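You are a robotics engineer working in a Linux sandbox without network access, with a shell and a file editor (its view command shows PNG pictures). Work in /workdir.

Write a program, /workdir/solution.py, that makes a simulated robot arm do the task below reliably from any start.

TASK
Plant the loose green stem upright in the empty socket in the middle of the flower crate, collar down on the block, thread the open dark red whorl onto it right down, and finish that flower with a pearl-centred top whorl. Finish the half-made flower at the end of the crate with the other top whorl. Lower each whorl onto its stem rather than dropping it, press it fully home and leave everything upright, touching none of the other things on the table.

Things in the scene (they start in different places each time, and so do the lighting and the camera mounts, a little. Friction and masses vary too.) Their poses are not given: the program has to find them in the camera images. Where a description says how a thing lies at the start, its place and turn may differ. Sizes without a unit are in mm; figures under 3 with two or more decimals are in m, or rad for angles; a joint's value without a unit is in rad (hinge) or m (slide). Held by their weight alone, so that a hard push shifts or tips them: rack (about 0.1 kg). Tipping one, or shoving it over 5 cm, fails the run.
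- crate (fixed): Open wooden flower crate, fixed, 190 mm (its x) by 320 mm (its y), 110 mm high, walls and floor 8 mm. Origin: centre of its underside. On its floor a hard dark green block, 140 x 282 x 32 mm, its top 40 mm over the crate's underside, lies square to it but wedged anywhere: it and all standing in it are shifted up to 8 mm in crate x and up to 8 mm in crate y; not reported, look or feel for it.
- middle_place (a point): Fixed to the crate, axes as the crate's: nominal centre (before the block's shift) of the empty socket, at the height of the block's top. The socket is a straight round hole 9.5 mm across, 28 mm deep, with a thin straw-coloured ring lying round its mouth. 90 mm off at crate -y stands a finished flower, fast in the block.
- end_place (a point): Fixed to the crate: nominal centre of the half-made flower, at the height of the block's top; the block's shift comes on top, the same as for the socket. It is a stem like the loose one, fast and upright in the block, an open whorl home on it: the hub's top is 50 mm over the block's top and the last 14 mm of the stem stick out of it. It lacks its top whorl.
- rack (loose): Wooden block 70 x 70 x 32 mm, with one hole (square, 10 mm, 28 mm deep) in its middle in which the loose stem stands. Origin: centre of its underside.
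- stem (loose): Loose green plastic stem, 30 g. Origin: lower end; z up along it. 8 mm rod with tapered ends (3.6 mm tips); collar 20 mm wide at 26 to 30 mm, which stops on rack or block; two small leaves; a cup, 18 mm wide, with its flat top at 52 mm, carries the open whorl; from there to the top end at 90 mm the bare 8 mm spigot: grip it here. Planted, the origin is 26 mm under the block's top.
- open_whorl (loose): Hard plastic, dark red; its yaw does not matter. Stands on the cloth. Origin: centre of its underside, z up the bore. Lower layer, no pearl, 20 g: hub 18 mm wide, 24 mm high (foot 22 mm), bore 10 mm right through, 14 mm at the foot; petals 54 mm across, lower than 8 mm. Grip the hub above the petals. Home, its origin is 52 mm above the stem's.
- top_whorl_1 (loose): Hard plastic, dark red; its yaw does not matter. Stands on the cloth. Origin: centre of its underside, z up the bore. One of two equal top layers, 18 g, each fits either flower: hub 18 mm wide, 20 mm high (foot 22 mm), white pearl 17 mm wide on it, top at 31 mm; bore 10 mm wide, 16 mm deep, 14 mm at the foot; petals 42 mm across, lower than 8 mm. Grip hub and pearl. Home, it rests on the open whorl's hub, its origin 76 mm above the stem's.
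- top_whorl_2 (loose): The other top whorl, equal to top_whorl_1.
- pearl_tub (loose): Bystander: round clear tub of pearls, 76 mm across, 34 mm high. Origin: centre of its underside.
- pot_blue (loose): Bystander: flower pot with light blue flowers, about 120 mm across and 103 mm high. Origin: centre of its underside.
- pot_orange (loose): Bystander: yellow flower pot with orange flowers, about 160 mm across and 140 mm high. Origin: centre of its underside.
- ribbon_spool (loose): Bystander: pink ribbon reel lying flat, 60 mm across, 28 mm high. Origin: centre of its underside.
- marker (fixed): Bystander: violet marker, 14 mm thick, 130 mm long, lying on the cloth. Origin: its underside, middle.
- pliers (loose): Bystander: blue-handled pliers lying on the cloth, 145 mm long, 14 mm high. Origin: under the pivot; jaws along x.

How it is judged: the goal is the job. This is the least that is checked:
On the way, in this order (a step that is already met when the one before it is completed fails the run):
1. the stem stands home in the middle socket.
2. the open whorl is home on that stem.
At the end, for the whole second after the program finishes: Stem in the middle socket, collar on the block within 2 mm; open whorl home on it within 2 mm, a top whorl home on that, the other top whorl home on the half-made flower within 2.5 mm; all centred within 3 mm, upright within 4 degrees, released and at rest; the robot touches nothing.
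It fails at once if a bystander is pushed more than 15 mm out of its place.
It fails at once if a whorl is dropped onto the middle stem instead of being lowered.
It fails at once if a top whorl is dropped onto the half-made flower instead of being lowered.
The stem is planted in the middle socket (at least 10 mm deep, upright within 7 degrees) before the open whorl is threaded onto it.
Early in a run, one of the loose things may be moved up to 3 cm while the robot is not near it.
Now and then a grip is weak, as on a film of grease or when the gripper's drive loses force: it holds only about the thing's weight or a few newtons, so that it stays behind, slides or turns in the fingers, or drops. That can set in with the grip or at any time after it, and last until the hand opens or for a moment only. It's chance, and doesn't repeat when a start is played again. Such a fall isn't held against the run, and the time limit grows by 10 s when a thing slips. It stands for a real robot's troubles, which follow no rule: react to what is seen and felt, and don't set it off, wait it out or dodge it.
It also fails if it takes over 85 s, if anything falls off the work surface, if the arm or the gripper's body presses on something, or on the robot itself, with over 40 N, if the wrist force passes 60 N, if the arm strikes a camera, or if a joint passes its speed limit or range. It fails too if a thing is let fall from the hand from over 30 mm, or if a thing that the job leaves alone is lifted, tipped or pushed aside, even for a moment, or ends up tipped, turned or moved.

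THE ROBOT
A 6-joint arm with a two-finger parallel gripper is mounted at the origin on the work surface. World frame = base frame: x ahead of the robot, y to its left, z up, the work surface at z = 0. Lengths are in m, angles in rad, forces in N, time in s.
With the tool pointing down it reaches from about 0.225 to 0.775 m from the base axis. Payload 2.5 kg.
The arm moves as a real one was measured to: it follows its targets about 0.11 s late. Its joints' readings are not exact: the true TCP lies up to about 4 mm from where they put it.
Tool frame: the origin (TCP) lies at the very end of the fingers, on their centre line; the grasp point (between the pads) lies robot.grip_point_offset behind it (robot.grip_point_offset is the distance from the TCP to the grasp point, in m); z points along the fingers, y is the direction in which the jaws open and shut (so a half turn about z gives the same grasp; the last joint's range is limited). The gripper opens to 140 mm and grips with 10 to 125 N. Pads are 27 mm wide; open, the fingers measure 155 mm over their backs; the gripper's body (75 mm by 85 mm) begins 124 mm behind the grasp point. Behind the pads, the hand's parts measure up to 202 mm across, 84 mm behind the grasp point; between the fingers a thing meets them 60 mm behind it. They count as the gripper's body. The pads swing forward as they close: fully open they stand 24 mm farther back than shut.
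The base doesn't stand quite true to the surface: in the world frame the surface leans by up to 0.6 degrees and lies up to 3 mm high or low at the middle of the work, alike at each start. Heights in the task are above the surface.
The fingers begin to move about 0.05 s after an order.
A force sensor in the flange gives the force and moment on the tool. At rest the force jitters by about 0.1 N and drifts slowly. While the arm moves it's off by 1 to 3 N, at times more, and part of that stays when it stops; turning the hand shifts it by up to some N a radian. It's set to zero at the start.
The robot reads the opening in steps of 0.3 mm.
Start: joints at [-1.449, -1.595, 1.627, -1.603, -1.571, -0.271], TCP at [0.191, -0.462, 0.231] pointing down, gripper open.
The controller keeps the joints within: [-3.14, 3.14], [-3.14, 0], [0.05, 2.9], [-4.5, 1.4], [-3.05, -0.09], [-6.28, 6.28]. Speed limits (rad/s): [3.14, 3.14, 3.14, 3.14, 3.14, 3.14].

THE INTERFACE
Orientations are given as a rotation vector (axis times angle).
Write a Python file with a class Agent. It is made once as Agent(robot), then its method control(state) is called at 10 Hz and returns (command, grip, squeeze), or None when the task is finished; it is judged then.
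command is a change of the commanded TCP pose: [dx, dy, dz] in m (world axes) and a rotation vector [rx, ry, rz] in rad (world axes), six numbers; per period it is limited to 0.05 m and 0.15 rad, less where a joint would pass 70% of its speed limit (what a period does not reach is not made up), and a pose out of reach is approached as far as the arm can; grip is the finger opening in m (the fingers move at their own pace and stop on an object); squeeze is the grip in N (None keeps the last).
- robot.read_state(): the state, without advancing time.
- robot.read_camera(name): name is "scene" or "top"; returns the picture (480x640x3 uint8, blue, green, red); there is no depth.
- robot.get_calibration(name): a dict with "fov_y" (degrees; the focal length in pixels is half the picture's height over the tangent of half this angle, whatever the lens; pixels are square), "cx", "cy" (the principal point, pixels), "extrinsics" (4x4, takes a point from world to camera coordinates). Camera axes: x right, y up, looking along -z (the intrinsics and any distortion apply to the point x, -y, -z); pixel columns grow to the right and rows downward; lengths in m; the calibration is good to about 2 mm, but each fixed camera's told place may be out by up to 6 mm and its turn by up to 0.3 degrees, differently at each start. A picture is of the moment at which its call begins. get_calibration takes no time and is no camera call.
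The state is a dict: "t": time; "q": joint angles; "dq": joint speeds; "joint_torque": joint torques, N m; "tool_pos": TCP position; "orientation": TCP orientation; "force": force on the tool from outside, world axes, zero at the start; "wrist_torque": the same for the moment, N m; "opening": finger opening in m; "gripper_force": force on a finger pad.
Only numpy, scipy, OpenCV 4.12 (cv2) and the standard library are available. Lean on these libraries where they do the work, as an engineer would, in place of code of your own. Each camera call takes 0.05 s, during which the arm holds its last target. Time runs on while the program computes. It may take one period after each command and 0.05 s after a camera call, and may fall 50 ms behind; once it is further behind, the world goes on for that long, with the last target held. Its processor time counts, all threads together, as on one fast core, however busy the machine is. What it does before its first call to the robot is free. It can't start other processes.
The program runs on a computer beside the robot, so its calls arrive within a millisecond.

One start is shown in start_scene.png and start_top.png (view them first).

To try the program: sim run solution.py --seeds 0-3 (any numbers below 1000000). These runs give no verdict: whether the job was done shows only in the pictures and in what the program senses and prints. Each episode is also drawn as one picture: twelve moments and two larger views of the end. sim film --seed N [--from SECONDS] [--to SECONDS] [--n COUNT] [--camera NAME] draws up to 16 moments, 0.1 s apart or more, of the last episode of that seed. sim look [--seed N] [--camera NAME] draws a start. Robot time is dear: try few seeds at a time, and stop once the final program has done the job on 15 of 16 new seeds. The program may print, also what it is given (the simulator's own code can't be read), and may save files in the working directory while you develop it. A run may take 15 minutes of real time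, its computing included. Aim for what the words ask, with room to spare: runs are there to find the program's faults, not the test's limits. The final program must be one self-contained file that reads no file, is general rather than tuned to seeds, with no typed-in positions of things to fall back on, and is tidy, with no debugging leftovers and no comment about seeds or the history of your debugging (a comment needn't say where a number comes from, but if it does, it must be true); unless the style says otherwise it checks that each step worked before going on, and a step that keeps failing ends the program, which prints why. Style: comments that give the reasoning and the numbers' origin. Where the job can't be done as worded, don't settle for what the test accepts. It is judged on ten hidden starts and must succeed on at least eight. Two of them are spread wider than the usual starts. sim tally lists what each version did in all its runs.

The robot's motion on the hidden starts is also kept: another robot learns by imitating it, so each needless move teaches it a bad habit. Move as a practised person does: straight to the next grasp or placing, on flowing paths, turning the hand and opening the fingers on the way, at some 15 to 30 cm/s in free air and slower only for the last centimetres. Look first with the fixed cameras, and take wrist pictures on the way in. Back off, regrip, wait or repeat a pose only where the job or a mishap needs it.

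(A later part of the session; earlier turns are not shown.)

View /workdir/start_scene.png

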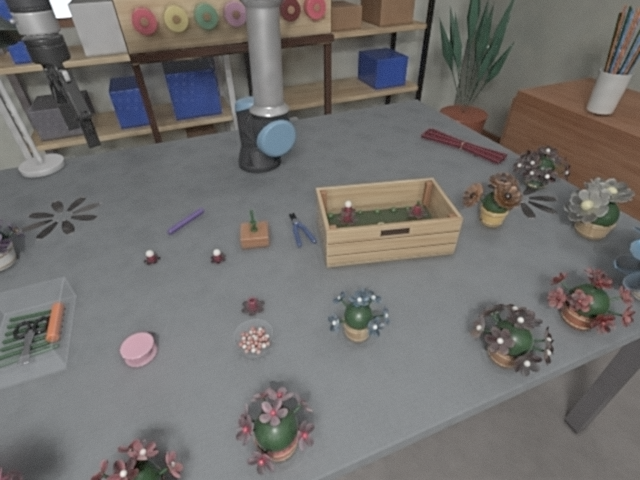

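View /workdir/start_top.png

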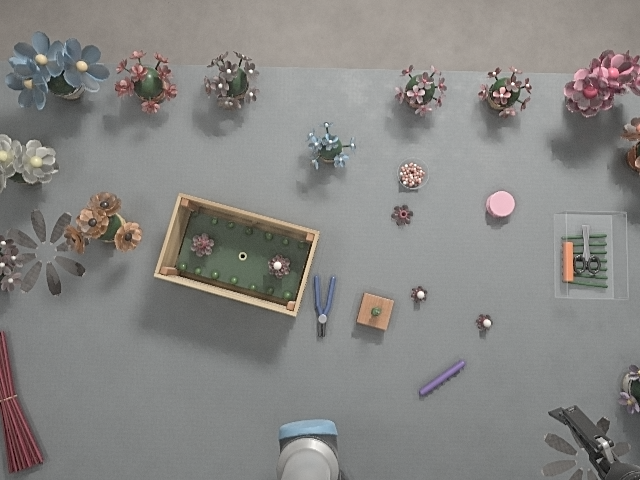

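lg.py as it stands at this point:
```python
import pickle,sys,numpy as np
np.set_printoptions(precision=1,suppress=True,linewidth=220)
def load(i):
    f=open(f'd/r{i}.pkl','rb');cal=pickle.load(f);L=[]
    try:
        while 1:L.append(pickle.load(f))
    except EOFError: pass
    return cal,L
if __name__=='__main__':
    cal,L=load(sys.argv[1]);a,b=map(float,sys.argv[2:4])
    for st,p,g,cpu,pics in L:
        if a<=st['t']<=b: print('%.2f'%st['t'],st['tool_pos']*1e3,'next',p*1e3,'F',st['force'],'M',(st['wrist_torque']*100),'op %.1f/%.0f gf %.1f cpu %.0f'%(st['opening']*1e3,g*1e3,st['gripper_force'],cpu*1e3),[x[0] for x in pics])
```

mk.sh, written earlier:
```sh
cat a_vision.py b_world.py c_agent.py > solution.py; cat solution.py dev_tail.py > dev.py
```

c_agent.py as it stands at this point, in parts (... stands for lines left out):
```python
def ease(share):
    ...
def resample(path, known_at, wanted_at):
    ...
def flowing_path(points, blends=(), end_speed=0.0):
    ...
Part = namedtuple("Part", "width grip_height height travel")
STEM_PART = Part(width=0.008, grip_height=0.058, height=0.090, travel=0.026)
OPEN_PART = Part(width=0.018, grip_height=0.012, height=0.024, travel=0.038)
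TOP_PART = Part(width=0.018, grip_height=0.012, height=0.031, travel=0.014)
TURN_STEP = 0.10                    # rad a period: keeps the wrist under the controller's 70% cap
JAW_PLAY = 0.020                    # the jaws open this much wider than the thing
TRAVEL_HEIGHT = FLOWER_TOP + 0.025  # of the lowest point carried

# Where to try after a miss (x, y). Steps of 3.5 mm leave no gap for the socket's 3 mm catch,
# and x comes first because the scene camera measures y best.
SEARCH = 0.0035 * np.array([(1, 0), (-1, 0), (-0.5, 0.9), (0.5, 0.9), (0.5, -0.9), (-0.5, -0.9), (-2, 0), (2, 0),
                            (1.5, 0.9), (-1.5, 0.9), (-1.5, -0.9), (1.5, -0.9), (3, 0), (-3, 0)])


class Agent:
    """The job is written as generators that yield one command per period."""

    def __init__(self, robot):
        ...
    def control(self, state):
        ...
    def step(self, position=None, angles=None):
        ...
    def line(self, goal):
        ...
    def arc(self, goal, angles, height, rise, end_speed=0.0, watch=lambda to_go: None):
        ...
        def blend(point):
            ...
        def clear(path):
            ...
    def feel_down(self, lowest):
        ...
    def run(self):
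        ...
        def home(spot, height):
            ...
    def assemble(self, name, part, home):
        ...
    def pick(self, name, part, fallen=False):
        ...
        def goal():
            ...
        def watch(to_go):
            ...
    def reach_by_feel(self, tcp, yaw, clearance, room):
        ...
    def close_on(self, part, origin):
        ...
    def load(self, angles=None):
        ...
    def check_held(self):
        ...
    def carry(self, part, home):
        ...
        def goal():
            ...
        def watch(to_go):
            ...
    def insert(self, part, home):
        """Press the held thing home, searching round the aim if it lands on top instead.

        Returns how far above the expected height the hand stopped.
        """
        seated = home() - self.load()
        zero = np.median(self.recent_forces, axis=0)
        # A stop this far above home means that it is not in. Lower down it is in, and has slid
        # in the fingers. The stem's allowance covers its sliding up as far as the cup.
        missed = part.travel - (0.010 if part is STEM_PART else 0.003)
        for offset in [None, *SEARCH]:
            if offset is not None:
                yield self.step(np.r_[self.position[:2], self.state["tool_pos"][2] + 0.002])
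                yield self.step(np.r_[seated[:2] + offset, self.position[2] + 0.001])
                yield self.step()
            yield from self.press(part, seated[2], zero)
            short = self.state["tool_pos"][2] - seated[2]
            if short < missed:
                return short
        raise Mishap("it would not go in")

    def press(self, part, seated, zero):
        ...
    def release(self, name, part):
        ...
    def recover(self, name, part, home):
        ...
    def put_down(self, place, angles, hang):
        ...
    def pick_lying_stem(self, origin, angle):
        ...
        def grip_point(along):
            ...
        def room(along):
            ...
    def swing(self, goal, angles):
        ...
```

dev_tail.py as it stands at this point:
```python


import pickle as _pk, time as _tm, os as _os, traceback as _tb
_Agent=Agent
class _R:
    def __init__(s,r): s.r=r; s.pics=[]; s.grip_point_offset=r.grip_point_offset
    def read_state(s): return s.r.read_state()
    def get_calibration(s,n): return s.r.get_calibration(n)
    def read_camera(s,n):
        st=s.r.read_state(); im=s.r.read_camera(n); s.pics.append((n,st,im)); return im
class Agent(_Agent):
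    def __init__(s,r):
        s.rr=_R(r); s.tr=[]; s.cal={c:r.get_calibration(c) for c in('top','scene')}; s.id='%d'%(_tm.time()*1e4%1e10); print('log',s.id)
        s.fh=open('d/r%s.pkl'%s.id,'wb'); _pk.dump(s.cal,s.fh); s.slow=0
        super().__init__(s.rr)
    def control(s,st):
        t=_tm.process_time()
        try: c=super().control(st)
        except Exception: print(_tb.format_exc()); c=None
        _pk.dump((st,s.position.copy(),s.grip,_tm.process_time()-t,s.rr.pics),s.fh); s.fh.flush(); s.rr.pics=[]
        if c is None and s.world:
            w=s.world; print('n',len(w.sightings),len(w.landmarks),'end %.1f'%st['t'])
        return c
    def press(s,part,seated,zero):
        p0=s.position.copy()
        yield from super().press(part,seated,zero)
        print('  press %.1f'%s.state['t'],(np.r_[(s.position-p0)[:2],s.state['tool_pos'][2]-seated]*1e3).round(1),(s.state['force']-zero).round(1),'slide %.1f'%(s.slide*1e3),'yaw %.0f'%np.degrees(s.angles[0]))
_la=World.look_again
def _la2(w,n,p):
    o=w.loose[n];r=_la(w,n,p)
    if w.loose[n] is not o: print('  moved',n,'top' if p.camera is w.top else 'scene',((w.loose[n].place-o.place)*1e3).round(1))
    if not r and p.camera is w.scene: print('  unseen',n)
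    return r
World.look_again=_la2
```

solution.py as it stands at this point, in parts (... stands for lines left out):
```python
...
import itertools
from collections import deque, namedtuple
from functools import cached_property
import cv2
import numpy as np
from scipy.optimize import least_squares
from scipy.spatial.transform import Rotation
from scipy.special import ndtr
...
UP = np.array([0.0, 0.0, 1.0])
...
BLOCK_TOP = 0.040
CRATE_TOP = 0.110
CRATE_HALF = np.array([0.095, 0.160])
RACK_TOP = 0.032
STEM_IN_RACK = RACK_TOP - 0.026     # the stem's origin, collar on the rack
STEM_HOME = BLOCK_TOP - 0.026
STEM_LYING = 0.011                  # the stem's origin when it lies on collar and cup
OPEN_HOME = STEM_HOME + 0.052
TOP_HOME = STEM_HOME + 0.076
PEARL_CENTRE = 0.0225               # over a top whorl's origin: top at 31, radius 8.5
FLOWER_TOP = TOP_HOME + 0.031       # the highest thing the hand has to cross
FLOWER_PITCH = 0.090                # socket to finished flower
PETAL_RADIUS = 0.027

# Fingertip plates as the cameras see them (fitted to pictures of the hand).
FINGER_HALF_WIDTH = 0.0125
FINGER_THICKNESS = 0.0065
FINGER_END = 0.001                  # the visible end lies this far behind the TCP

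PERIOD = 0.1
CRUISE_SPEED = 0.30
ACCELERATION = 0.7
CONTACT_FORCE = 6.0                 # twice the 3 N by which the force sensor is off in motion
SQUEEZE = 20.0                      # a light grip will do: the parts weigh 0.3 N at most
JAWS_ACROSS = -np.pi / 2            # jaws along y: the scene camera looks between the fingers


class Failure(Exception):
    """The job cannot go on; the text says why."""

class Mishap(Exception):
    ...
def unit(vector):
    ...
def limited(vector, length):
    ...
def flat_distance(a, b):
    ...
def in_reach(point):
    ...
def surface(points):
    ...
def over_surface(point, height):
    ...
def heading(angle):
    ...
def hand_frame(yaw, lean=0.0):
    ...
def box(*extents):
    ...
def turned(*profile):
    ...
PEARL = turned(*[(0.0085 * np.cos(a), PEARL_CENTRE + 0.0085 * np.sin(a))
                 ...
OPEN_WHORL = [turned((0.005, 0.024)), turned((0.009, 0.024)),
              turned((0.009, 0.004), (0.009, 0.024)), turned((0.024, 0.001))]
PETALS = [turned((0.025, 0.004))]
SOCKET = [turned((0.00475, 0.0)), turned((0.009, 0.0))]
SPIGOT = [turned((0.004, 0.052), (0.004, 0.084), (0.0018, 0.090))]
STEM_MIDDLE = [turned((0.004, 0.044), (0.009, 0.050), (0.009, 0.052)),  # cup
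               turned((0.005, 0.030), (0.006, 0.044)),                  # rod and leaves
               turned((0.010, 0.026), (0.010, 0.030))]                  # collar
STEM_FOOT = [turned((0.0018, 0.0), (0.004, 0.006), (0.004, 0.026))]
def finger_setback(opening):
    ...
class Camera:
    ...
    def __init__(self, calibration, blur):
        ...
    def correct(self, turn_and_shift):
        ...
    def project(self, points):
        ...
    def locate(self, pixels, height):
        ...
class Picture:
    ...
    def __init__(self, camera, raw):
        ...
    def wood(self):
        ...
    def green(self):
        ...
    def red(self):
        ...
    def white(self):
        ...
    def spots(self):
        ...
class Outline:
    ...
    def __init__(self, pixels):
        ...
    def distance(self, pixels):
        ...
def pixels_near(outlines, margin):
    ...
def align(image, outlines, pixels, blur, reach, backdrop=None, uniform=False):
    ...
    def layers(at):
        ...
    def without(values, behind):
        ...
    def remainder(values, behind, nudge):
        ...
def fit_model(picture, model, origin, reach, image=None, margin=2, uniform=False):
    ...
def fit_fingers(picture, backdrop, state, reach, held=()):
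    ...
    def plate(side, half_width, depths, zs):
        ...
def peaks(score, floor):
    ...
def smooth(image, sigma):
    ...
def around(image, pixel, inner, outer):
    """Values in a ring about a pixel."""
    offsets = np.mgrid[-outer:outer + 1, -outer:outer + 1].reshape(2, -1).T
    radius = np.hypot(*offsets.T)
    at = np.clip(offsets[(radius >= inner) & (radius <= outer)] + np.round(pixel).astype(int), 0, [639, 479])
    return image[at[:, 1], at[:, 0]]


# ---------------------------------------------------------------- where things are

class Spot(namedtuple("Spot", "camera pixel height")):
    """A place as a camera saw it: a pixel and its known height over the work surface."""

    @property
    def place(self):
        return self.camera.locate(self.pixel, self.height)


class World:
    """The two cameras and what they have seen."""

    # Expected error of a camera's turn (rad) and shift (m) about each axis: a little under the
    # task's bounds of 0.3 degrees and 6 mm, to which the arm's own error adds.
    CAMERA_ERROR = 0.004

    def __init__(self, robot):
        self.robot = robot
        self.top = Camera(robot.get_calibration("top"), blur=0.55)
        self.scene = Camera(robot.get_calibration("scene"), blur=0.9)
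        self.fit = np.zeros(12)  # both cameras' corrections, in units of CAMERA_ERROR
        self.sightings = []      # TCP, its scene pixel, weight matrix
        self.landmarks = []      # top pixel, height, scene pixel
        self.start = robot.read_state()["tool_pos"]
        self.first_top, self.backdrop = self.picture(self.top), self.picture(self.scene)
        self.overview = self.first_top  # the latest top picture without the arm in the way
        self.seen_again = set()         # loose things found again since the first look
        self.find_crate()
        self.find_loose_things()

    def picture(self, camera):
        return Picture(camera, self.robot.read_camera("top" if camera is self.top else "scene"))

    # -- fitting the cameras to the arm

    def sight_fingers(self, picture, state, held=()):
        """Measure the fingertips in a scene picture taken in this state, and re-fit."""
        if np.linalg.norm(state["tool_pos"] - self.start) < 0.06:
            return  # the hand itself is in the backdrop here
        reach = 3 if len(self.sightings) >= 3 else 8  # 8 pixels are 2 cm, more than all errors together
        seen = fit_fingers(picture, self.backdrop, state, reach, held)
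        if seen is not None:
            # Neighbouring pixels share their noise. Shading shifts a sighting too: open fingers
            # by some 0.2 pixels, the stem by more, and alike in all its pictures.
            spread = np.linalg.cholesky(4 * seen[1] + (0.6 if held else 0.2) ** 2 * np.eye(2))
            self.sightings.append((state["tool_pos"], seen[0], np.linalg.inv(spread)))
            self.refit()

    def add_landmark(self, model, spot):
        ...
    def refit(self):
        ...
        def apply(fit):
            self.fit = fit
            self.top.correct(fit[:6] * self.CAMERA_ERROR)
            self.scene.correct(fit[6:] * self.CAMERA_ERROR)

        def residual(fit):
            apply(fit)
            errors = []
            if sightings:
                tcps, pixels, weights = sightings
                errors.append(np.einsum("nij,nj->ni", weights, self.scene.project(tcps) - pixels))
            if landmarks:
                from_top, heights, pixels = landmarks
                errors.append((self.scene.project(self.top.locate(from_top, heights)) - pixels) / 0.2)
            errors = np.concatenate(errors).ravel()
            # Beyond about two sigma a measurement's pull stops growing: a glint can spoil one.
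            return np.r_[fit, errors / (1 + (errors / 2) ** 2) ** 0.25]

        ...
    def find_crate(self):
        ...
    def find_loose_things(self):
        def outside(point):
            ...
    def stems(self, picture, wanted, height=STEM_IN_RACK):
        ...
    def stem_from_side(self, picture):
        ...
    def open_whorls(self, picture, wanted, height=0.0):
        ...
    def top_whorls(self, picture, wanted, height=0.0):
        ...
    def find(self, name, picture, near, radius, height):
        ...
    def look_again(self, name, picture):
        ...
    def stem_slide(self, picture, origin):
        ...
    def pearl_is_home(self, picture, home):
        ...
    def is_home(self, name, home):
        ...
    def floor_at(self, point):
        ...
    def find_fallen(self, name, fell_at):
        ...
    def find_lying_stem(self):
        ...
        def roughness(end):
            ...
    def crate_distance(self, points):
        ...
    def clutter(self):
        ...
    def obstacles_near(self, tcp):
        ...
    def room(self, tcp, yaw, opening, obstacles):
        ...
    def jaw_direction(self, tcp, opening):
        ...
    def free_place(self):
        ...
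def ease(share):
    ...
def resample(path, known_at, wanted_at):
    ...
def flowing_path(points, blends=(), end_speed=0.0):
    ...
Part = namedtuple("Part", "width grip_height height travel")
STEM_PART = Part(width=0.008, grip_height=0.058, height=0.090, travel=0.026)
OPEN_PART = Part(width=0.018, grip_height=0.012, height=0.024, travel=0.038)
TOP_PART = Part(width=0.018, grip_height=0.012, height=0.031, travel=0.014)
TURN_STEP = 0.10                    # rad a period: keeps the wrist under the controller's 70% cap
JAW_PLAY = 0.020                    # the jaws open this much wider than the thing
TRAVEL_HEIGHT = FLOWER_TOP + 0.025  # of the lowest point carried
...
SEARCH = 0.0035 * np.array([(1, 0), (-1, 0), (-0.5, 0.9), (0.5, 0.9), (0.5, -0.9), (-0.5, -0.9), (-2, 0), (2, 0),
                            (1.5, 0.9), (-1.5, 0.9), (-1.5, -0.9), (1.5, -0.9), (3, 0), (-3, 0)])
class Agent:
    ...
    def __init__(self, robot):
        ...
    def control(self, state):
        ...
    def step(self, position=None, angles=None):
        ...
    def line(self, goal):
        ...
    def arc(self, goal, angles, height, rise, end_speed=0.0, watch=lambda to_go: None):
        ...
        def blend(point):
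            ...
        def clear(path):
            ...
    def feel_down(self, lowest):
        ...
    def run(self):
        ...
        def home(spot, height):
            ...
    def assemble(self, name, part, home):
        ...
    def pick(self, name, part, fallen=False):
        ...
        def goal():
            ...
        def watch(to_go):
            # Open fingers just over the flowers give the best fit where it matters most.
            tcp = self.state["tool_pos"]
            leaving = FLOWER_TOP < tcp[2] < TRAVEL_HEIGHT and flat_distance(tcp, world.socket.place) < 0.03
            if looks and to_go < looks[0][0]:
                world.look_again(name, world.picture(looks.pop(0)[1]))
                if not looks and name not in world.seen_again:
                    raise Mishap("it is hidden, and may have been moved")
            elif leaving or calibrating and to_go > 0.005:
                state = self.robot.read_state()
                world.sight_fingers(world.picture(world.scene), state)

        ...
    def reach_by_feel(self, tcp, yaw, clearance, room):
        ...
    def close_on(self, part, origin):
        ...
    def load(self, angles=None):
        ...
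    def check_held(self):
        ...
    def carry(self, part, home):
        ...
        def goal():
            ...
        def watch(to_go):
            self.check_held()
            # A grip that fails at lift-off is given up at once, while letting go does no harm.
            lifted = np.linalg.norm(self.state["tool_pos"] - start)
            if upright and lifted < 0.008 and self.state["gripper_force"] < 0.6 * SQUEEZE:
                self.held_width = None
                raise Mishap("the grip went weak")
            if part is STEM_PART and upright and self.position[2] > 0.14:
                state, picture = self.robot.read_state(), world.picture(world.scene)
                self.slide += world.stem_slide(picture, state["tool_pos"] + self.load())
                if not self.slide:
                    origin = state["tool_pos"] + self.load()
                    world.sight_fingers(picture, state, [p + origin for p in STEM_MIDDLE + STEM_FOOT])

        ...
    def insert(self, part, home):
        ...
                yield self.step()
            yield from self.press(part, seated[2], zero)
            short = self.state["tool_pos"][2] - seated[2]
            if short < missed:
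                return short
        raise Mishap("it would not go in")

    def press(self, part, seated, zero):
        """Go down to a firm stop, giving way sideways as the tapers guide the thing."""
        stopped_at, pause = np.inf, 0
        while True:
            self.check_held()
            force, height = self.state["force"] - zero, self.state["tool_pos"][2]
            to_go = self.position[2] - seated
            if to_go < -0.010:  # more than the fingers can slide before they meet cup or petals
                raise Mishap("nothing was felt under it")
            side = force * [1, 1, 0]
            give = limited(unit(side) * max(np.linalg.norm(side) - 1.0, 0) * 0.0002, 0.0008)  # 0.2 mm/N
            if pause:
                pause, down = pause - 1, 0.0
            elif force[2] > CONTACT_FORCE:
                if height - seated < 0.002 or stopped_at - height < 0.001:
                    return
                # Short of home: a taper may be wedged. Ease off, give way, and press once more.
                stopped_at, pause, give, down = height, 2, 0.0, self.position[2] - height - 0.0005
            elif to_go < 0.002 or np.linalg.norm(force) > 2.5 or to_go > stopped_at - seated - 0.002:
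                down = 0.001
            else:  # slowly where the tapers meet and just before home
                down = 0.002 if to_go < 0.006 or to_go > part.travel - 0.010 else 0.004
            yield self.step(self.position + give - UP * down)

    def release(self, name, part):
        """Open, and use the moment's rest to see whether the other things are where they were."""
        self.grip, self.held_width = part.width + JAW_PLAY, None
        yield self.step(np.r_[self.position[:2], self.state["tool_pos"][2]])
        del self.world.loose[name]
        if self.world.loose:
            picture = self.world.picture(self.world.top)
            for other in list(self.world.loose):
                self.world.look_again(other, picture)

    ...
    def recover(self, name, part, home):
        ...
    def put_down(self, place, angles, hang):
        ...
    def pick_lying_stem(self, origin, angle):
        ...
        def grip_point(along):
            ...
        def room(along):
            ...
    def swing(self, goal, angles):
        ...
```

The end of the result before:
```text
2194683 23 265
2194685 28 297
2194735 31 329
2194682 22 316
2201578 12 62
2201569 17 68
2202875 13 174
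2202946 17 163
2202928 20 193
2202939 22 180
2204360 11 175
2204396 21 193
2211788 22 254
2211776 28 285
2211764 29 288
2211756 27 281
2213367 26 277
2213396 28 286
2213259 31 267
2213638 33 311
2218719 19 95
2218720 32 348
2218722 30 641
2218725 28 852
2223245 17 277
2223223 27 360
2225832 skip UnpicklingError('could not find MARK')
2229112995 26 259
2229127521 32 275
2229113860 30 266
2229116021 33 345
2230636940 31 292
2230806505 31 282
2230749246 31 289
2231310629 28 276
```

```bash
cd /workdir && cat > t14.py <<'E'
from solution import *
import pickle
np.set_printoptions(precision=2,suppress=True,linewidth=200)
D=pickle.load(open('sight.pkl','rb'))
def fit(d,use,lag=(0,0),back=0,rad=0,hs=.6):
    top,sc=Camera(d['cal']['top'],.5),Camera(d['cal']['scene'],.9)
    R=[r for r in d['rows'] if use(r)]
    P,U,V=(np.array([r[k] for r in R]) for k in 'puv')
    W=np.array([np.linalg.inv(np.linalg.cholesky(4*r['C']+(hs if r['held'] else .2)**2*np.eye(2))) for r in R])
    S=np.tanh(np.array([r['dq'][0] for r in R])/.02)
    ft,h,px=(np.array(c) for c in zip(*d['lm']))
    def true(P,x): 
        e=P*[1,1,0];e=e/np.linalg.norm(e,axis=-1,keepdims=True);return P+e*x[14]*rad
    def res(x,raw=False):
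        top.correct(x[:6]*.004);sc.correct(x[6:12]*.004)
        Q=true(P,x)-V*(lag[0]+lag[1]*x[12])-np.cross(UP,P)*(S*back*x[13])[:,None]
        r=sc.project(Q)-U
        if raw: return r
        e=np.r_[np.einsum('nij,nj->ni',W,r).ravel(),((sc.project(top.locate(ft,h))-px)/.2).ravel()]
        return np.r_[x,e/(1+(e/2)**2)**.25]
    s=least_squares(res,np.zeros(15));res(s.x)
    def arm(p): return p-(true(p,s.x)-p)
    return s,res(s.x,True),arm(top.locate(*d['sock'])),arm(top.locate(*d['half'])),arm(top.locate(*d['stem']))
if __name__=='__main__':
  for i,d in D.items():
    if len(d['rows'])<22: continue
    a=lambda r:True
    s0=fit(d,a)[0];s1=fit(d,a,(0,.01))[0];s2=fit(d,a,back=.003)[0];s3=fit(d,a,(0,.01),.003)[0];s4=fit(d,a,(0,.01),.003,.002)[0]
    print(i,d['bright'],'cost %.0f | lag %.0f %.1fms | back %.0f %.2f | both %.0f %.1fms %.2f mrad| rad %.0f %.1f'%(s0.cost,s1.cost,s1.x[12]*10,s2.cost,s2.x[13]*3,s3.cost,s3.x[12]*10,s3.x[13]*3,s4.cost,s4.x[14]*2))
E
python t14.py
```

```text
2194683 120.0 cost 28 | lag 26 -2.4ms | back 25 -1.30 | both 25 0.8ms -1.58 mrad| rad 23 2.2
2194685 116.0 cost 15 | lag 15 0.2ms | back 14 0.34 | both 13 -2.8ms 1.19 mrad| rad 13 0.9
2194735 115.0 cost 14 | lag 13 0.6ms | back 13 0.32 | both 13 -0.4ms 0.45 mrad| rad 11 1.8
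2194682 113.0 cost 20 | lag 11 4.7ms | back 14 1.71 | both 11 5.7ms -0.50 mrad| rad 11 -0.3
2202939 116.0 cost 9 | lag 7 1.8ms | back 7 0.64 | both 7 0.5ms 0.51 mrad| rad 7 0.3
2211788 114.0 cost 12 | lag 12 0.4ms | back 12 0.20 | both 12 -1.3ms 0.68 mrad| rad 12 0.0
2211776 118.0 cost 25 | lag 24 1.4ms | back 23 0.75 | both 23 -1.0ms 1.12 mrad| rad 23 1.1
2211764 120.0 cost 15 | lag 14 1.2ms | back 14 0.35 | both 14 2.1ms -0.38 mrad| rad 11 2.3
2211756 119.0 cost 13 | lag 13 -0.3ms | back 13 -0.10 | both 13 -0.6ms 0.09 mrad| rad 13 0.7
2213367 121.0 cost 16 | lag 16 0.5ms | back 16 0.28 | both 16 -0.8ms 0.52 mrad| rad 15 1.3
2213396 113.0 cost 14 | lag 14 0.4ms | back 14 0.18 | both 14 -0.4ms 0.31 mrad| rad 12 2.4
2213259 117.0 cost 54 | lag 30 9.9ms | back 23 4.12 | both 23 2.6ms 3.18 mrad| rad 23 -0.4
2213638 114.0 cost 50 | lag 17 9.4ms | back 26 3.22 | both 17 8.7ms 0.27 mrad| rad 16 1.3
2218720 120.0 cost 16 | lag 16 0.3ms | back 15 0.41 | both 14 -1.4ms 0.79 mrad| rad 14 0.9
2218722 123.0 cost 37 | lag 36 1.3ms | back 35 0.58 | both 35 -0.4ms 0.68 mrad| rad 35 0.7
2218725 123.0 cost 68 | lag 19 12.2ms | back 33 4.79 | both 15 8.9ms 1.80 mrad| rad 14 1.3
2223223 122.0 cost 35 | lag 12 7.9ms | back 14 2.93 | both 10 4.7ms 1.36 mrad| rad 10 -0.3
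2229112995 114.0 cost 15 | lag 15 0.1ms | back 15 0.16 | both 14 -1.0ms 0.45 mrad| rad 14 -0.1
2229127521 127.0 cost 24 | lag 23 1.1ms | back 21 0.89 | both 20 -1.7ms 1.37 mrad| rad 19 1.1
2229113860 119.0 cost 18 | lag 17 1.6ms | back 15 0.63 | both 15 -0.1ms 0.66 mrad| rad 14 1.8
2229116021 117.0 cost 84 | lag 21 13.4ms | back 41 5.21 | both 17 10.4ms 1.77 mrad| rad 16 1.4
2230636940 122.0 cost 20 | lag 20 0.3ms | back 19 0.52 | both 18 -1.7ms 1.00 mrad| rad 16 2.4
2230806505 114.0 cost 22 | lag 22 -0.2ms | back 22 0.28 | both 21 -2.1ms 0.92 mrad| rad 18 2.6
2230749246 124.0 cost 38 | lag 20 6.2ms | back 27 1.79 | both 20 5.0ms 0.49 mrad| rad 20 0.8
2231310629 116.0 cost 16 | lag 15 1.0ms | back 13 0.72 | both 12 -1.3ms 1.06 mrad| rad 12 1.0
```

```bash
cd /workdir && cat > t15.py <<'E'
from t14 import *
# felt socket: TCP at the stem's release, less the x offset of the stem in the hand
rows=[]
for i,d in D.items():
    if len(d['rows'])<22: continue
    L=d['L'];ks=[k for k in range(1,len(L)) if L[k][2]>.02 and L[k-1][2]==0 and L[k][0]['tool_pos'][2]<.075 and L[k][0]['tool_pos'][2]>.068 and L[k][0]['force'][2]>4]
    if not ks: continue
    k=ks[0]
    if L[k][0]['t']>16: continue
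    g=[L[j][1] for j in range(1,k) if L[j][2]==0 and L[j-1][2]>0][-1]
    felt=L[k][1]
    o=[]
    for kw in (dict(),dict(lag=(.003,.006)),dict(lag=(.003,.006),hs=.4),dict(lag=(.003,.006),rad=.0015),dict(lag=(.003,.006),rad=.0015,hs=.4)):
        s,r,so,ha,st=fit(d,lambda r:r['first'],**kw)
        o.append((felt+(st-g)*[1,0,0]-so)[:2]*1e3)
    s2,r,so,ha,st=fit(d,lambda r:True,lag=(.003,.006));o.append((felt+(st-g)*[1,0,0]-so)[:2]*1e3)
    print(i,*[x.round(1) for x in o],'lag %.1f %.1f'%(3+6*s.x[12],3+6*s2.x[12]));rows.append(o)
r=np.array(rows);print('mean',*r.mean(0));print('rms',*np.sqrt((r**2).mean(0)))
E
python t15.py
```

```text
2194683 [-0.9  1.2] [-0.9  1.4] [-0.9  1.5] [-0.6  1.9] [-0.5  2.1] [-0.8  0.4] lag 1.3 -2.2
2194685 [ 0.2 -0.4] [ 0.2 -0.6] [ 0.2 -0.3] [ 0.2 -0.5] [ 0.3 -0.2] [ 0.2 -0.4] lag -1.6 0.2
2194735 [-0.2 -0.6] [-0.2 -0.6] [-0.3 -0.5] [-0.1 -0.4] [-0.1 -0.2] [ 0.1 -0.8] lag -0.6 0.6
2194682 [-0.6 -0.9] [-0.6 -0.3] [-0.7 -0.3] [-0.7 -0.3] [-0.7 -0.3] [-0.7 -0.7] lag 7.3 4.7
2211788 [0.  0.5] [-0.   0.8] [-0.1  0.7] [-0.1  0.7] [-0.2  0.5] [-0.3  1.3] lag 2.4 0.4
2211776 [-0.3 -0.1] [-0.2 -0.5] [-0.2 -0.4] [-0.2 -0.3] [-0.1 -0.2] [-0.4  0.1] lag -2.5 1.5
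2211764 [-0.6 -0. ] [-0.7  0.2] [-0.6  0.3] [-0.4  0.6] [-0.3  0.6] [-0.8  0.7] lag 1.6 1.3
2211756 [-0.5  0.4] [-0.5  0.6] [-0.4  0.6] [-0.4  0.8] [-0.3  0.7] [-0.7  0.3] lag 2.1 -0.3
2213367 [-0.  0.] [-0.1  0.2] [-0.1  0.2] [0.1 0.3] [0.1 0.3] [-0.1  1. ] lag 0.8 0.6
2213396 [-0.4 -0.2] [-0.4 -0. ] [-0.3  0.1] [-0.2  0.4] [-0.1  0.5] [-0.7  0. ] lag 1.4 0.5
2213259 [-0.1 -1.1] [-0.2 -0.9] [-0.2 -0.7] [-0.2 -1.1] [-0.3 -0.9] [-0.4  0.7] lag 2.3 9.8
2213638 [-0.4 -0.8] [-0.5  0.1] [-0.5  0.3] [-0.5  0.2] [-0.5  0.4] [-0.5  0.6] lag 10.0 9.3
2223223 [-2.5 -1.6] [-2.5 -1.2] [-2.7 -1.1] [-2.6 -1.3] [-2.7 -1.2] [-3.   0.1] lag 3.7 7.9
2229112995 [0. 0.] [0.  0.1] [ 0.  -0.1] [-0.1 -0.1] [-0.1 -0.2] [-0.1  0.7] lag -0.5 0.2
2229127521 [-0.1  0. ] [-0.  -0.3] [-0.1 -0.1] [ 0.1 -0.1] [-0.  0.] [-0.7  1. ] lag -2.3 1.1
2229113860 [-0.6  0.1] [-0.6  0.1] [-0.6  0.2] [-0.3  0.4] [-0.3  0.5] [-1.  1.] lag 0.2 1.6
2229116021 [-0.8 -3.6] [-0.9 -2.5] [-0.9 -2.2] [-0.8 -2.3] [-0.9 -2. ] [-0.7 -0.7] lag 9.4 13.3
2230636940 [-0.3  0.6] [-0.3  0.9] [-0.2  0.8] [-0.1  1.2] [-0.   1.1] [-0.9  1.4] lag 3.0 0.4
2230806505 [0.  0.4] [-0.   0.9] [0.1 0.9] [0.1 1.4] [0.3 1.4] [-0.8  0.9] lag 3.6 -0.2
2230749246 [-0.6 -0.4] [-0.9  0.4] [-0.9  0.5] [-0.8  0.5] [-0.8  0.6] [-1.1  1.1] lag 5.9 6.2
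2231310629 [-0.6  0.8] [-0.6  0.6] [-0.6  0.8] [-0.4  0.8] [-0.5  0.9] [-0.8  1.7] lag -0.4 1.0
mean [-0.44 -0.27] [-0.48 -0.03] [-0.47  0.06] [-0.38  0.13] [-0.38  0.21] [-0.68  0.49]
rms [0.7  1.02] [0.73 0.84] [0.75 0.78] [0.69 0.93] [0.71 0.9 ] [0.91 0.85]
```

```bash
cd /workdir && python lg.py 2229116021 4.0 7.3 | cut -c1-75; cat > t16.py <<'E'
from t14 import *
def fk(q):
    a=[0,-.425,-.3922,0,0,0];d=[.1625,0,0,.1333,.0997,.0996+.27];al=[np.pi/2,0,0,np.pi/2,-np.pi/2,0]
    T=np.diag([-1.,-1,1,1])
    for i in range(6):
        c,s,ca,sa=np.cos(q[i]),np.sin(q[i]),np.cos(al[i]),np.sin(al[i])
        T=T@np.array([[c,-s*ca,s*sa,a[i]*c],[s,c*ca,-c*sa,a[i]*s],[0,sa,ca,d[i]],[0,0,0,1]])
    return T[:3,3]
for i in '2229116021 2230749246 2213259 2213638 2218725 2223223 2194682'.split():
    d=D[i];L=d['L'];o=[]
    for r in d['rows']:
        r['vc']=r['v'];r['vj']=(fk(r['q']+r['dq']*1e-3)-fk(r['q']))/1e-3
        r['ve']=(L[r['k']-1][1]-r['p'])/.11
        r['vb']=(r['p']-L[r['k']-1][0]['tool_pos'])/(r['t']-L[r['k']-1][0]['t'])
    if i=='2229116021':
        for r in d['rows']: print(r['p']-fk(r['q']),r['vc'],r['vj'],r['ve'],r['vb'])
    for k in('vc','vj','ve','vb'):
        for r in d['rows']: r['v']=r[k]
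        s=fit(d,lambda r:True,(.003,.008))[0];s1=fit(d,lambda r:r['first'],(.003,.008))[0];o.append('%s %.1f %.1f/%.1f'%(k,s.cost,3+8*s.x[12],3+8*s1.x[12]))
    print(i,*o,sep=' | ')
E
python t16.py
```

```text
4.14 [ 429.4 -102.   170.9] next [441.2 -53.2 194.4] F [1.2 0.9 0.4] M [-24
4.29 [435.6 -77.  185.5] next [448.2 -24.7 200.1] F [ 0.5 -0.   0.1] M [-23
4.44 [442.4 -49.5 194.8] next [455.4   4.3 203.1] F [ 1.2  0.9 -0.2] M [-25
4.59 [449.5 -21.  200.3] next [462.5  33.5 204. ] F [ 0.9 -1.1 -1.8] M [-24
4.74 [456.6   8.  203.1] next [469.7  62.6 204. ] F [ 2.2 -0.1  0.1] M [-25
4.89 [463.7  37.1 203.9] next [477.   91.6 204. ] F [ 2.  -0.2  0.7] M [-25
5.04 [470.9  66.2 204. ] next [484.4 120.6 204. ] F [ 1.1 -0.3  0.4] M [-25
5.19 [478.2  95.2 204. ] next [491.6 149.1 204. ] F [ 2.2  0.6 -0.5] M [-24
5.34 [485.5 124.1 204. ] next [497.4 172.1 201.3] F [-0.2  0.1  0.9] M [-23
5.49 [492.4 151.6 203.5] next [501.7 188.7 190. ] F [1.1 0.9 0.6] M [-16.1 
5.64 [498.2 173.8 199.4] next [504.6 200.  168.5] F [1.1 0.4 1.6] M [-10.1 
5.79 [502.4 189.8 186.6] next [505.9 204.9 142.1] F [1.8 0.9 2.5] M [-5.3 -
5.94 [505.1 200.2 164.8] next [506.2 205.5 121.8] F [1.9 1.3 3.2] M [ 0.6 -
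6.09 [506.  204.7 139.8] next [506.2 205.5 108.4] F [1.7 2.3 2.5] M [ 2.7 -
6.19 [506.2 205.4 123. ] next [506.2 205.5 101.9] F [1.3 2.3 0.4] M [ 2.1 -
6.29 [506.  205.5 110. ] next [506.2 205.5  99.9] F [1.2 1.6 0.5] M [-0.6  
6.39 [506.  205.5 102.9] next [506.2 205.6  97.9] F [ 1.5  2.  -0.4] M [-0.
6.49 [506.1 205.5 100. ] next [506.2 205.7  95.9] F [1.4 2.5 0.9] M [ 0.6 -
6.59 [506.2 205.6  97.9] next [506.2 205.7  93.9] F [1.7 1.4 1.1] M [ 0.5 -
6.69 [506.7 205.7  96.5] next [506.2 205.7  97. ] F [ 0.7  1.9 14.6] M [-19
6.79 [506.9 205.7  96.1] next [506.1 205.7  97. ] F [-0.2  1.4 12.1] M [-21
6.89 [506.4 205.7  96.9] next [506.1 205.8  97. ] F [1.1 2.1 3.1] M [ 0.3 -
6.99 [506.4 205.8  97.2] next [506.2 205.8  96. ] F [2.2 1.9 3.2] M [  1.1 
7.09 [506.5 205.8  97.1] next [506.2 205.8  95. ] F [2.2 1.7 5. ] M [ -5.8 
7.19 [506.7 205.9  96.7] next [506.2 205.8  98.7] F [ 1.5  1.5 10.9] M [-13
7.29 [506.7 205.9  96.7] next [509.7 205.5  99.7] F [2.  1.4 4. ] M [-8.6  
[0.   0.   0.03] [ 0.11  0.16 -0.03] [ 0.12  0.17 -0.04] [ 0.13  0.19 -0.04] [ 0.11  0.15 -0.03]
[0.   0.   0.03] [ 0.12  0.17 -0.03] [ 0.13  0.2  -0.04] [ 0.14  0.22 -0.04] [ 0.11  0.16 -0.03]
[0.   0.   0.03] [ 0.12  0.17 -0.03] [ 0.13  0.18 -0.04] [ 0.13  0.19 -0.04] [ 0.12  0.18 -0.03]
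[0.   0.   0.03] [ 0.11  0.16 -0.04] [ 0.13  0.17 -0.04] [ 0.13  0.19 -0.04] [ 0.11  0.16 -0.04]
[0.   0.   0.03] [ 0.11  0.16 -0.04] [ 0.12  0.17 -0.05] [ 0.13  0.19 -0.05] [ 0.11  0.16 -0.04]
[0.   0.   0.03] [ 0.11  0.15 -0.05] [ 0.12  0.17 -0.06] [ 0.13  0.19 -0.06] [ 0.11  0.16 -0.05]
[0.   0.   0.03] [ 0.11  0.15 -0.06] [ 0.12  0.16 -0.07] [ 0.13  0.18 -0.08] [ 0.11  0.15 -0.06]
[0.   0.   0.03] [ 0.1   0.15 -0.08] [ 0.12  0.15 -0.08] [ 0.12  0.17 -0.1 ] [ 0.11  0.15 -0.07]
[0.   0.   0.03] [ 0.1   0.13 -0.1 ] [ 0.11  0.14 -0.11] [ 0.11  0.16 -0.12] [ 0.1   0.14 -0.09]
[0.   0.   0.03] [ 0.08  0.11 -0.12] [ 0.1   0.12 -0.14] [ 0.09  0.13 -0.16] [ 0.09  0.13 -0.11]
[0.   0.   0.03] [0.02 0.05 0.22] [0.02 0.07 0.25] [0.02 0.08 0.24] [0.01 0.04 0.23]
[0.   0.   0.03] [0.03 0.11 0.17] [0.03 0.13 0.17] [0.03 0.15 0.18] [0.02 0.08 0.19]
[0.   0.   0.03] [0.04 0.15 0.12] [0.04 0.18 0.12] [0.05 0.19 0.13] [0.03 0.13 0.14]
[0.   0.   0.03] [0.04 0.17 0.08] [0.05 0.2  0.08] [0.05 0.22 0.08] [0.04 0.17 0.1 ]
[0.   0.   0.03] [0.05 0.19 0.05] [0.05 0.21 0.05] [0.05 0.23 0.05] [0.05 0.18 0.06]
[0.   0.   0.03] [0.05 0.19 0.03] [0.05 0.21 0.03] [0.05 0.23 0.03] [0.05 0.19 0.04]
[0.   0.   0.03] [0.05 0.19 0.01] [0.06 0.21 0.01] [0.05 0.23 0.01] [0.05 0.19 0.02]
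[0.   0.   0.03] [0.05 0.19 0.  ] [0.06 0.21 0.  ] [0.05 0.23 0.  ] [0.05 0.19 0.01]
[0.   0.   0.03] [0.05 0.19 0.  ] [0.06 0.21 0.  ] [ 0.06  0.23 -0.  ] [0.05 0.19 0.  ]
[0.   0.   0.03] [0.05 0.19 0.  ] [0.06 0.21 0.  ] [ 0.06  0.23 -0.  ] [0.05 0.19 0.  ]
[0.   0.   0.03] [ 0.05  0.19 -0.  ] [0.06 0.21 0.  ] [ 0.06  0.23 -0.  ] [0.05 0.19 0.  ]
[0.   0.   0.03] [ 0.04  0.17 -0.02] [ 0.05  0.18 -0.01] [ 0.05  0.19 -0.02] [ 0.05  0.18 -0.  ]
[0.   0.   0.03] [ 0.03  0.13 -0.06] [ 0.04  0.13 -0.07] [ 0.03  0.14 -0.09] [ 0.04  0.15 -0.03]
[-0.    0.    0.03] [ 0.02  0.09 -0.12] [ 0.03  0.09 -0.14] [ 0.02  0.09 -0.16] [ 0.03  0.11 -0.09]
[-0.    0.    0.03] [ 0.01  0.05 -0.16] [ 0.02  0.05 -0.18] [ 0.01  0.04 -0.21] [ 0.02  0.07 -0.15]
[0.   0.   0.03] [-0.   -0.02  0.18] [-0.   -0.02  0.2 ] [-0.01 -0.03  0.17] [ 0.   -0.01  0.21]
[0.   0.   0.03] [-0.02 -0.06  0.11] [-0.03 -0.08  0.1 ] [-0.03 -0.09  0.1 ] [-0.01 -0.03  0.14]
[0.   0.   0.03] [-0.07 -0.25 -0.04] [-0.07 -0.28 -0.05] [-0.07 -0.26 -0.05] [-0.07 -0.28 -0.04]
[0.   0.   0.03] [ 0.01 -0.03  0.17] [ 0.01 -0.03  0.18] [ 0.   -0.04  0.16] [ 0.   -0.01  0.2 ]
[0.   0.   0.03] [ 0.03 -0.26 -0.04] [ 0.04 -0.28 -0.05] [ 0.03 -0.26 -0.05] [ 0.04 -0.29 -0.04]
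[0.   0.   0.03] [ 0.   -0.03  0.13] [ 0.   -0.04  0.15] [ 0.   -0.05  0.14] [ 0.   -0.02  0.15]
[0.   0.   0.03] [ 0.02 -0.26 -0.05] [ 0.02 -0.28 -0.05] [ 0.01 -0.26 -0.05] [ 0.02 -0.29 -0.04]
[-0.    0.    0.03] [-0.   -0.    0.03] [-0.    0.    0.01] [-0.   -0.    0.01] [-0.   -0.    0.03]
2229116021 | vc 21.2 13.4/8.8 | vj 20.8 12.1/8.1 | ve 19.7 12.2/7.7 | vb 23.3 12.4/8.5
2230749246 | vc 20.4 6.2/5.9 | vj 20.5 5.7/5.4 | ve 20.7 5.6/4.9 | vb 20.7 5.7/5.8
2213259 | vc 29.5 9.8/1.2 | vj 29.0 9.1/1.3 | ve 29.8 9.0/1.2 | vb 29.1 9.2/0.8
2213638 | vc 16.6 9.4/10.2 | vj 16.0 8.6/9.4 | ve 15.8 8.6/8.7 | vb 17.0 8.7/9.7
2218725 | vc 19.0 12.2/6.6 | vj 18.6 11.2/6.2 | ve 18.1 11.3/5.8 | vb 20.9 11.3/6.0
2223223 | vc 11.7 7.9/3.0 | vj 11.8 7.3/2.8 | ve 12.2 7.2/2.5 | vb 11.7 7.5/2.8
2194682 | vc 11.0 4.7/7.4 | vj 10.9 4.5/6.5 | ve 10.5 5.7/5.9 | vb 11.7 4.0/7.3
```

```bash
cd /workdir && cp solution.py v3.py && python - <<'E'
import re
def sub(f,a,b):
    s=open(f).read();assert s.count(a)==1,(f,a);open(f,'w').write(s.replace(a,b))
sub('b_world.py','''    CAMERA_ERROR = 0.004
''','''    CAMERA_ERROR = 0.004
    # Pictures of the moving hand trail the arm's readings, by 0 to 13 ms depending on the start.
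    # At full speed that is up to 4 mm, so the delay is fitted too: its mean and spread, in s.
    DELAY = (0.004, 0.006)
''')
sub('b_world.py','''        self.fit = np.zeros(12)  # both cameras' corrections, in units of CAMERA_ERROR
        self.sightings = []      # TCP, its scene pixel, weight matrix
''','''        self.fit = np.zeros(13)  # both cameras' corrections and the delay, in units of their spread
        self.sightings = []      # TCP, its velocity, its scene pixel, weight matrix
''')
sub('b_world.py','''    def sight_fingers(self, picture, state, held=()):
        """Measure the fingertips in a scene picture taken in this state, and re-fit."""
''','''    def sight_fingers(self, picture, state, target, held=()):
        """Measure the fingertips in a scene picture taken in this state on the way to target, and re-fit."""
''')
sub('b_world.py','''            # by some 0.2 pixels, the stem by more, and alike in all its pictures.
            spread = np.linalg.cholesky(4 * seen[1] + (0.6 if held else 0.2) ** 2 * np.eye(2))
            self.sightings.append((state["tool_pos"], seen[0], np.linalg.inv(spread)))
''','''            # by some 0.2 pixels, the stem by more, and alike in all its pictures. So those count
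            # for little, except right over the socket, where its aim is seen directly.
            on_the_way = held and flat_distance(state["tool_pos"], self.socket.place) > 0.01
            spread = np.linalg.cholesky(4 * seen[1] + (0.6 if on_the_way else 0.2) ** 2 * np.eye(2))
            velocity = (target - state["tool_pos"]) / ARM_LAG
            self.sightings.append((state["tool_pos"], velocity, seen[0], np.linalg.inv(spread)))
''')
sub('b_world.py','self.scene.correct(fit[6:] *','self.scene.correct(fit[6:12] *')
sub('b_world.py','''                tcps, pixels, weights = sightings
''','''                tcps, velocities, pixels, weights = sightings
                tcps = tcps - velocities * (self.DELAY[0] + self.DELAY[1] * fit[12])
''')
sub('a_vision.py','''PERIOD = 0.1
''','''PERIOD = 0.1
ARM_LAG = 0.11                      # the arm follows its targets this late
''')
sub('a_vision.py','''SQUEEZE = 20.0 ''','''SENSOR_ARM = 0.32                   # force sensor to TCP: moment over force in side contacts
SQUEEZE = 20.0 ''')
sub('c_agent.py','world.sight_fingers(world.picture(world.scene), state)','world.sight_fingers(world.picture(world.scene), state, self.position)')
sub('c_agent.py','''            if part is STEM_PART and upright and self.position[2] > 0.14:
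''','''            # The stem is watched from clear of the rack until its tip is 2 cm over the socket.
            if part is STEM_PART and upright and self.state["tool_pos"][2] > 0.118:
''')
sub('c_agent.py','world.sight_fingers(picture, state, [p','world.sight_fingers(picture, state, self.position, [p')

s=open('c_agent.py').read()
a=s.index('    def press(self');b=s.index('    def release(')
s=s[:a]+'''    def side_force(self, free):
        """The level force on the held thing, against a state in which it hung free.

        It is taken from the moment, which shows a push at the fingertips to about 0.2 N, where
        the force reading of the moving arm is off by 1 N or more.
        """
        arm = hand_frame(*self.angles).apply([0, 0, SENSOR_ARM]) + self.load()
        moment, force = (self.state[key] - free[key] for key in ("wrist_torque", "force"))
        return (np.cross(moment, arm) + arm * (arm @ force)) / (arm @ arm) * [1, 1, 0]

    def press(self, part, seated, zero, free):
        """Go down to a firm stop, giving way sideways as the tapers guide the thing."""
        start, stops = self.position, [np.inf]
        while True:
            self.check_held()
            push, height = self.state["force"][2] - zero[2], self.state["tool_pos"][2]
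            to_go, side = self.position[2] - seated, self.side_force(free)
            if to_go < -0.010:  # more than the fingers can slide before they meet cup or petals
                raise Mishap("nothing was felt under it")
            if push > CONTACT_FORCE:
                # Short of home, it has either slid up in the fingers, and then stops at the same
                # height again, or a taper is wedged, and then it has been pushing the hand aside.
                guided = (self.position - start) * [1, 1, 0]
                tries = 4 if np.linalg.norm(guided) > 0.0004 else 2
                if height - seated < 0.002 or len(stops) >= tries and abs(stops[-1] - height) < 0.001:
                    return
                if len(stops) > 6:
                    raise Mishap("it keeps sticking on the way in")
                stops.append(height)
                # Ease off, and move on by the bore's 1 mm of play the way it was being guided.
                yield self.step(np.r_[self.position[:2], height + 0.001])
                yield self.step(self.position + limited(guided * 2, 0.001))
                yield self.step()
                continue
            # Hand and grip yield about 0.3 mm/N, so 0.2 mm/N a period lets a side force die away.
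            give = limited(unit(side) * max(np.linalg.norm(side) - 0.3, 0) * 0.0002, 0.0008)
            if to_go < 0.002 or push > 2.5 or np.linalg.norm(side) > 1.5 or self.position[2] > stops[-1] - 0.002:
                down = 0.001
            else:  # slowly where the tapers meet and just before home
                down = 0.002 if to_go < 0.006 or to_go > part.travel - 0.010 else 0.004
            yield self.step(self.position + give - UP * down)

'''+s[b:]
open('c_agent.py','w').write(s)
E
grep -n "wrist\|zero" c_agent.py
```

```text
49:TURN_STEP = 0.10                    # rad a period: keeps the wrist under the controller's 70% cap
89:        shift = np.zeros(3) if position is None else position - self.position
125:            return np.flatnonzero((path[:, 2] >= min(height, start[2] + rise) - 1e-6)
133:        first, correction = self.angles, np.zeros(3)
149:        zero = np.median(self.recent_forces, axis=0)
150:        while self.state["force"][2] - zero[2] < CONTACT_FORCE / 2:
297:        zero = np.median(self.recent_forces, axis=0)
306:            yield from self.press(part, seated[2], zero)
319:        moment, force = (self.state[key] - free[key] for key in ("wrist_torque", "force"))
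322:    def press(self, part, seated, zero, free):
327:            push, height = self.state["force"][2] - zero[2], self.state["tool_pos"][2]
```

```bash
cd /workdir && python - <<'E'
def sub(f,a,b):
    s=open(f).read();assert s.count(a)==1,(f,a);open(f,'w').write(s.replace(a,b))
f='c_agent.py'
sub(f,'''        seated = home() - self.load()
        zero = np.median(self.recent_forces, axis=0)
''','''        seated = home() - self.load()
        zero = np.median(self.recent_forces, axis=0), self.state["wrist_torque"]
''')
sub(f,'''    def side_force(self, free):
        """The level force on the held thing, against a state in which it hung free.

        It is taken from the moment, which shows a push at the fingertips to about 0.2 N, where
        the force reading of the moving arm is off by 1 N or more.
        """
        arm = hand_frame(*self.angles).apply([0, 0, SENSOR_ARM]) + self.load()
        moment, force = (self.state[key] - free[key] for key in ("wrist_torque", "force"))
        return (np.cross(moment, arm) + arm * (arm @ force)) / (arm @ arm) * [1, 1, 0]

    def press(self, part, seated, zero, free):''','''    def contact(self, zero):
        """The upward and the level force on the held thing; zero holds force and moment without contact.

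        The level force is taken from the moment, which shows a push at the fingertips to about
        0.2 N, where the force reading of the moving arm is off by 1 N or more.
        """
        arm = hand_frame(*self.angles).apply([0, 0, SENSOR_ARM]) + self.load()
        force, moment = self.state["force"] - zero[0], self.state["wrist_torque"] - zero[1]
        return force[2], (np.cross(moment, arm) + arm * (arm @ force)) / (arm @ arm) * [1, 1, 0]

    def press(self, part, seated, zero):''')
sub(f,'''            push, height = self.state["force"][2] - zero[2], self.state["tool_pos"][2]
            to_go, side = self.position[2] - seated, self.side_force(free)
''','''            push, side = self.contact(zero)
            height, to_go = self.state["tool_pos"][2], self.position[2] - seated
''')
sub(f,'''            if push > CONTACT_FORCE:
                # Short of home, it has either slid up in the fingers, and then stops at the same
                # height again, or a taper is wedged, and then it has been pushing the hand aside.
                guided = (self.position - start) * [1, 1, 0]
                tries = 4 if np.linalg.norm(guided) > 0.0004 else 2
                if height - seated < 0.002 or len(stops) >= tries and abs(stops[-1] - height) < 0.001:
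                    return
''','''            if push > CONTACT_FORCE:
                if not 0.002 < height - seated < part.travel - 0.002:
                    return  # home, or landed on top
                # In between, it has either slid up in the fingers, and then stops at the same
                # height again, or a taper is wedged, and then it has been pushing the hand aside.
                guided = (self.position - start) * [1, 1, 0]
                tries = 4 if np.linalg.norm(guided) > 0.0004 else 2
                if len(stops) >= tries and abs(stops[-1] - height) < 0.001:
                    return
''')
sub(f,'''# Where to try after a miss (x, y). Steps of 3.5 mm leave no gap for the socket's 3 mm catch,
# and x comes first because the scene camera measures y best.
SEARCH = 0.0035 * np.array([(1, 0), (-1, 0), (-0.5, 0.9), (0.5, 0.9), (0.5, -0.9), (-0.5, -0.9), (-2, 0), (2, 0),
                            (1.5, 0.9), (-1.5, 0.9), (-1.5, -0.9), (1.5, -0.9), (3, 0), (-3, 0)])''',
'''# Where to try after a miss: two rings round the aim, whose spacing leaves no gap for the
# socket's 3 mm catch.
SEARCH = [radius * heading(angle)[:2] for radius, count in ((0.004, 6), (0.008, 11))
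          for angle in np.linspace(np.pi, 3 * np.pi, count, endpoint=False)]''')
sub('dev_tail.py',"(s.state['force']-zero).round(1)","s.contact(zero)[0].round(1),s.contact(zero)[1][:2].round(1)")
sub('dev_tail.py',"'end %.1f'%st['t'])","'end %.1f'%st['t'],'lag %.1f'%(4+6*w.fit[12]))")
E
sh mk.sh; python - <<'E'
import pickle,numpy as np
D=pickle.load(open('/workdir/sight.pkl','rb'));A=[];B=[]
for d in D.values():
    L=d['L']
    for k in range(1,len(L)-1):
        if L[k][2]>.02 and L[k-1][2]==0 and .095<L[k][0]['tool_pos'][2]<.105 and L[k][0]['force'][2]>8:
            a,b=L[k][0],L[k+1][0];A.append(a['force'][0]-b['force'][0]);B.append(b['wrist_torque'][1]-a['wrist_torque'][1])
A,B=np.array(A),np.array(B);print(len(A),B@B/(A@B),A@B/(A@A))
E
sim run dev.py --seeds 100,105,40,43 | tee o.txt
```

```text
33 0.31199359576311747 0.2976180210503449
seed 100: ran (49.91 s, 0.11 s of it while the program computed)
  peaks (forces smoothed over 0.04 s; joint_speed as a share of its limit): {'wrist_N': 15.59, 'joint_speed': 0.23}
  printed:
    log 2238254083
      press 8.0 [-1.1 -1.4 -0.5] 12.8 [-3.4 -1.1] slide 0.0 yaw -90
    8.0 s, stem: pressed home, -0.5 mm from the expected height
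      moved top whorl 2 top [-19.2   7.7   0.1]
    16.5 s, open whorl: nothing was felt under it
      press 31.2 [ 0.   0.  -0.6] 10.0 [-1.9 -0.6] slide 0.0 yaw -90
    31.2 s, open whorl: pressed home, -0.6 mm from the expected height
    34.7 s, top whorl 1: the grip went weak
      press 39.8 [ 0.  -0.  -0.4] 10.8 [-0.5 -0.8] slide 0.0 yaw -90
    39.8 s, top whorl 1: pressed home, -0.4 mm from the expected height
      press 47.8 [-0.7 -1.  -0.4] 13.6 [-3.5 -1.3] slide 0.0 yaw -90
    47.8 s, top whorl 2: pressed home, -0.4 mm from the expected height
    n 30 3 end 48.6 lag 11.2
seed 105: ran (34.28 s, 0.13 s of it while the program computed)
  peaks (forces smoothed over 0.04 s; joint_speed as a share of its limit): {'wrist_N': 15.93, 'joint_speed': 0.4}
  printed:
    log 2238271377
    3.6 s, stem: the grip went weak
      press 9.8 [-1.1 -0.2 -0.1] 14.2 [-3.6  0.2] slide 0.0 yaw -90
    9.8 s, stem: pressed home, -0.1 mm from the expected height
      moved top whorl 1 top [ -3.6 -16.2   0.1]
      press 17.7 [-0.2  0.  -0.1] 13.0 [-2.6  0.5] slide 0.0 yaw -30
    17.7 s, open whorl: pressed home, -0.1 mm from the expected height
      press 24.4 [-0.  -0.  -0.2] 9.7 [-0.9  0. ] slide 0.0 yaw -90
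    24.4 s, top whorl 1: pressed home, -0.2 mm from the expected height
      press 32.1 [0.5 0.4 0.3] 7.8 [-1.6 -0.2] slide 0.0 yaw -90
    32.1 s, top whorl 2: pressed home, +0.3 mm from the expected height
    n 28 4 end 32.9 lag 3.2
seed 40: ran (31.25 s)
  peaks (forces smoothed over 0.04 s; joint_speed as a share of its limit): {'wrist_N': 13.17, 'joint_speed': 0.21}
  printed:
    log 2238249819
      press 7.9 [-0.2 -0.4 -0.4] 10.8 [-2.8 -0.9] slide 0.0 yaw -90
    7.9 s, stem: pressed home, -0.4 mm from the expected height
      moved top whorl 2 top [-22.1   9.9   0.1]
      press 15.3 [ 0.   0.  -0.4] 10.9 [-2.  -0.4] slide 0.0 yaw -90
    15.3 s, open whorl: pressed home, -0.4 mm from the expected height
      press 22.8 [ 0.   0.  -0.3] 9.6 [-0.9 -0. ] slide 0.0 yaw -90
    22.8 s, top whorl 1: pressed home, -0.3 mm from the expected height
      press 29.1 [ 0.9 -0.8 -0.4] 8.8 [-1.7 -0.5] slide 0.0 yaw -90
    29.1 s, top whorl 2: pressed home, -0.4 mm from the expected height
    n 31 3 end 29.9 lag 9.4
seed 43: ran (33.27 s, 0.12 s of it while the program computed)
  peaks (forces smoothed over 0.04 s; joint_speed as a share of its limit): {'wrist_N': 12.82, 'joint_speed': 0.21}
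  printed:
    log 2238277490
      press 8.2 [-0.9 -0.3 -0.4] 11.3 [-2.7 -0.5] slide 0.0 yaw -90
    8.2 s, stem: pressed home, -0.4 mm from the expected height
      moved open whorl top [ -1.4 -19.6   0.1]
      press 16.1 [ 0.   0.  -0.3] 9.5 [-1.6 -0.4] slide 0.0 yaw -90
    16.1 s, open whorl: pressed home, -0.3 mm from the expected height
      press 23.4 [ 0.   0.  -0.4] 8.8 [-0.8 -0.2] slide 0.0 yaw -90
    23.4 s, top whorl 1: pressed home, -0.4 mm from the expected height
      press 31.1 [-0.  -0.  -0.3] 10.0 [-1.9 -0.6] slide 0.0 yaw -90
    31.1 s, top whorl 2: pressed home, -0.3 mm from the expected height
    n 33 4 end 31.9 lag 7.5
seed 40 drawn, picture: /workdir/pics/film_71_40.png
seed 43 drawn, picture: /workdir/pics/film_71_43.png
seed 100 drawn, picture: /workdir/pics/film_71_100.png
seed 105 drawn, picture: /workdir/pics/film_71_105.png
4 run
```

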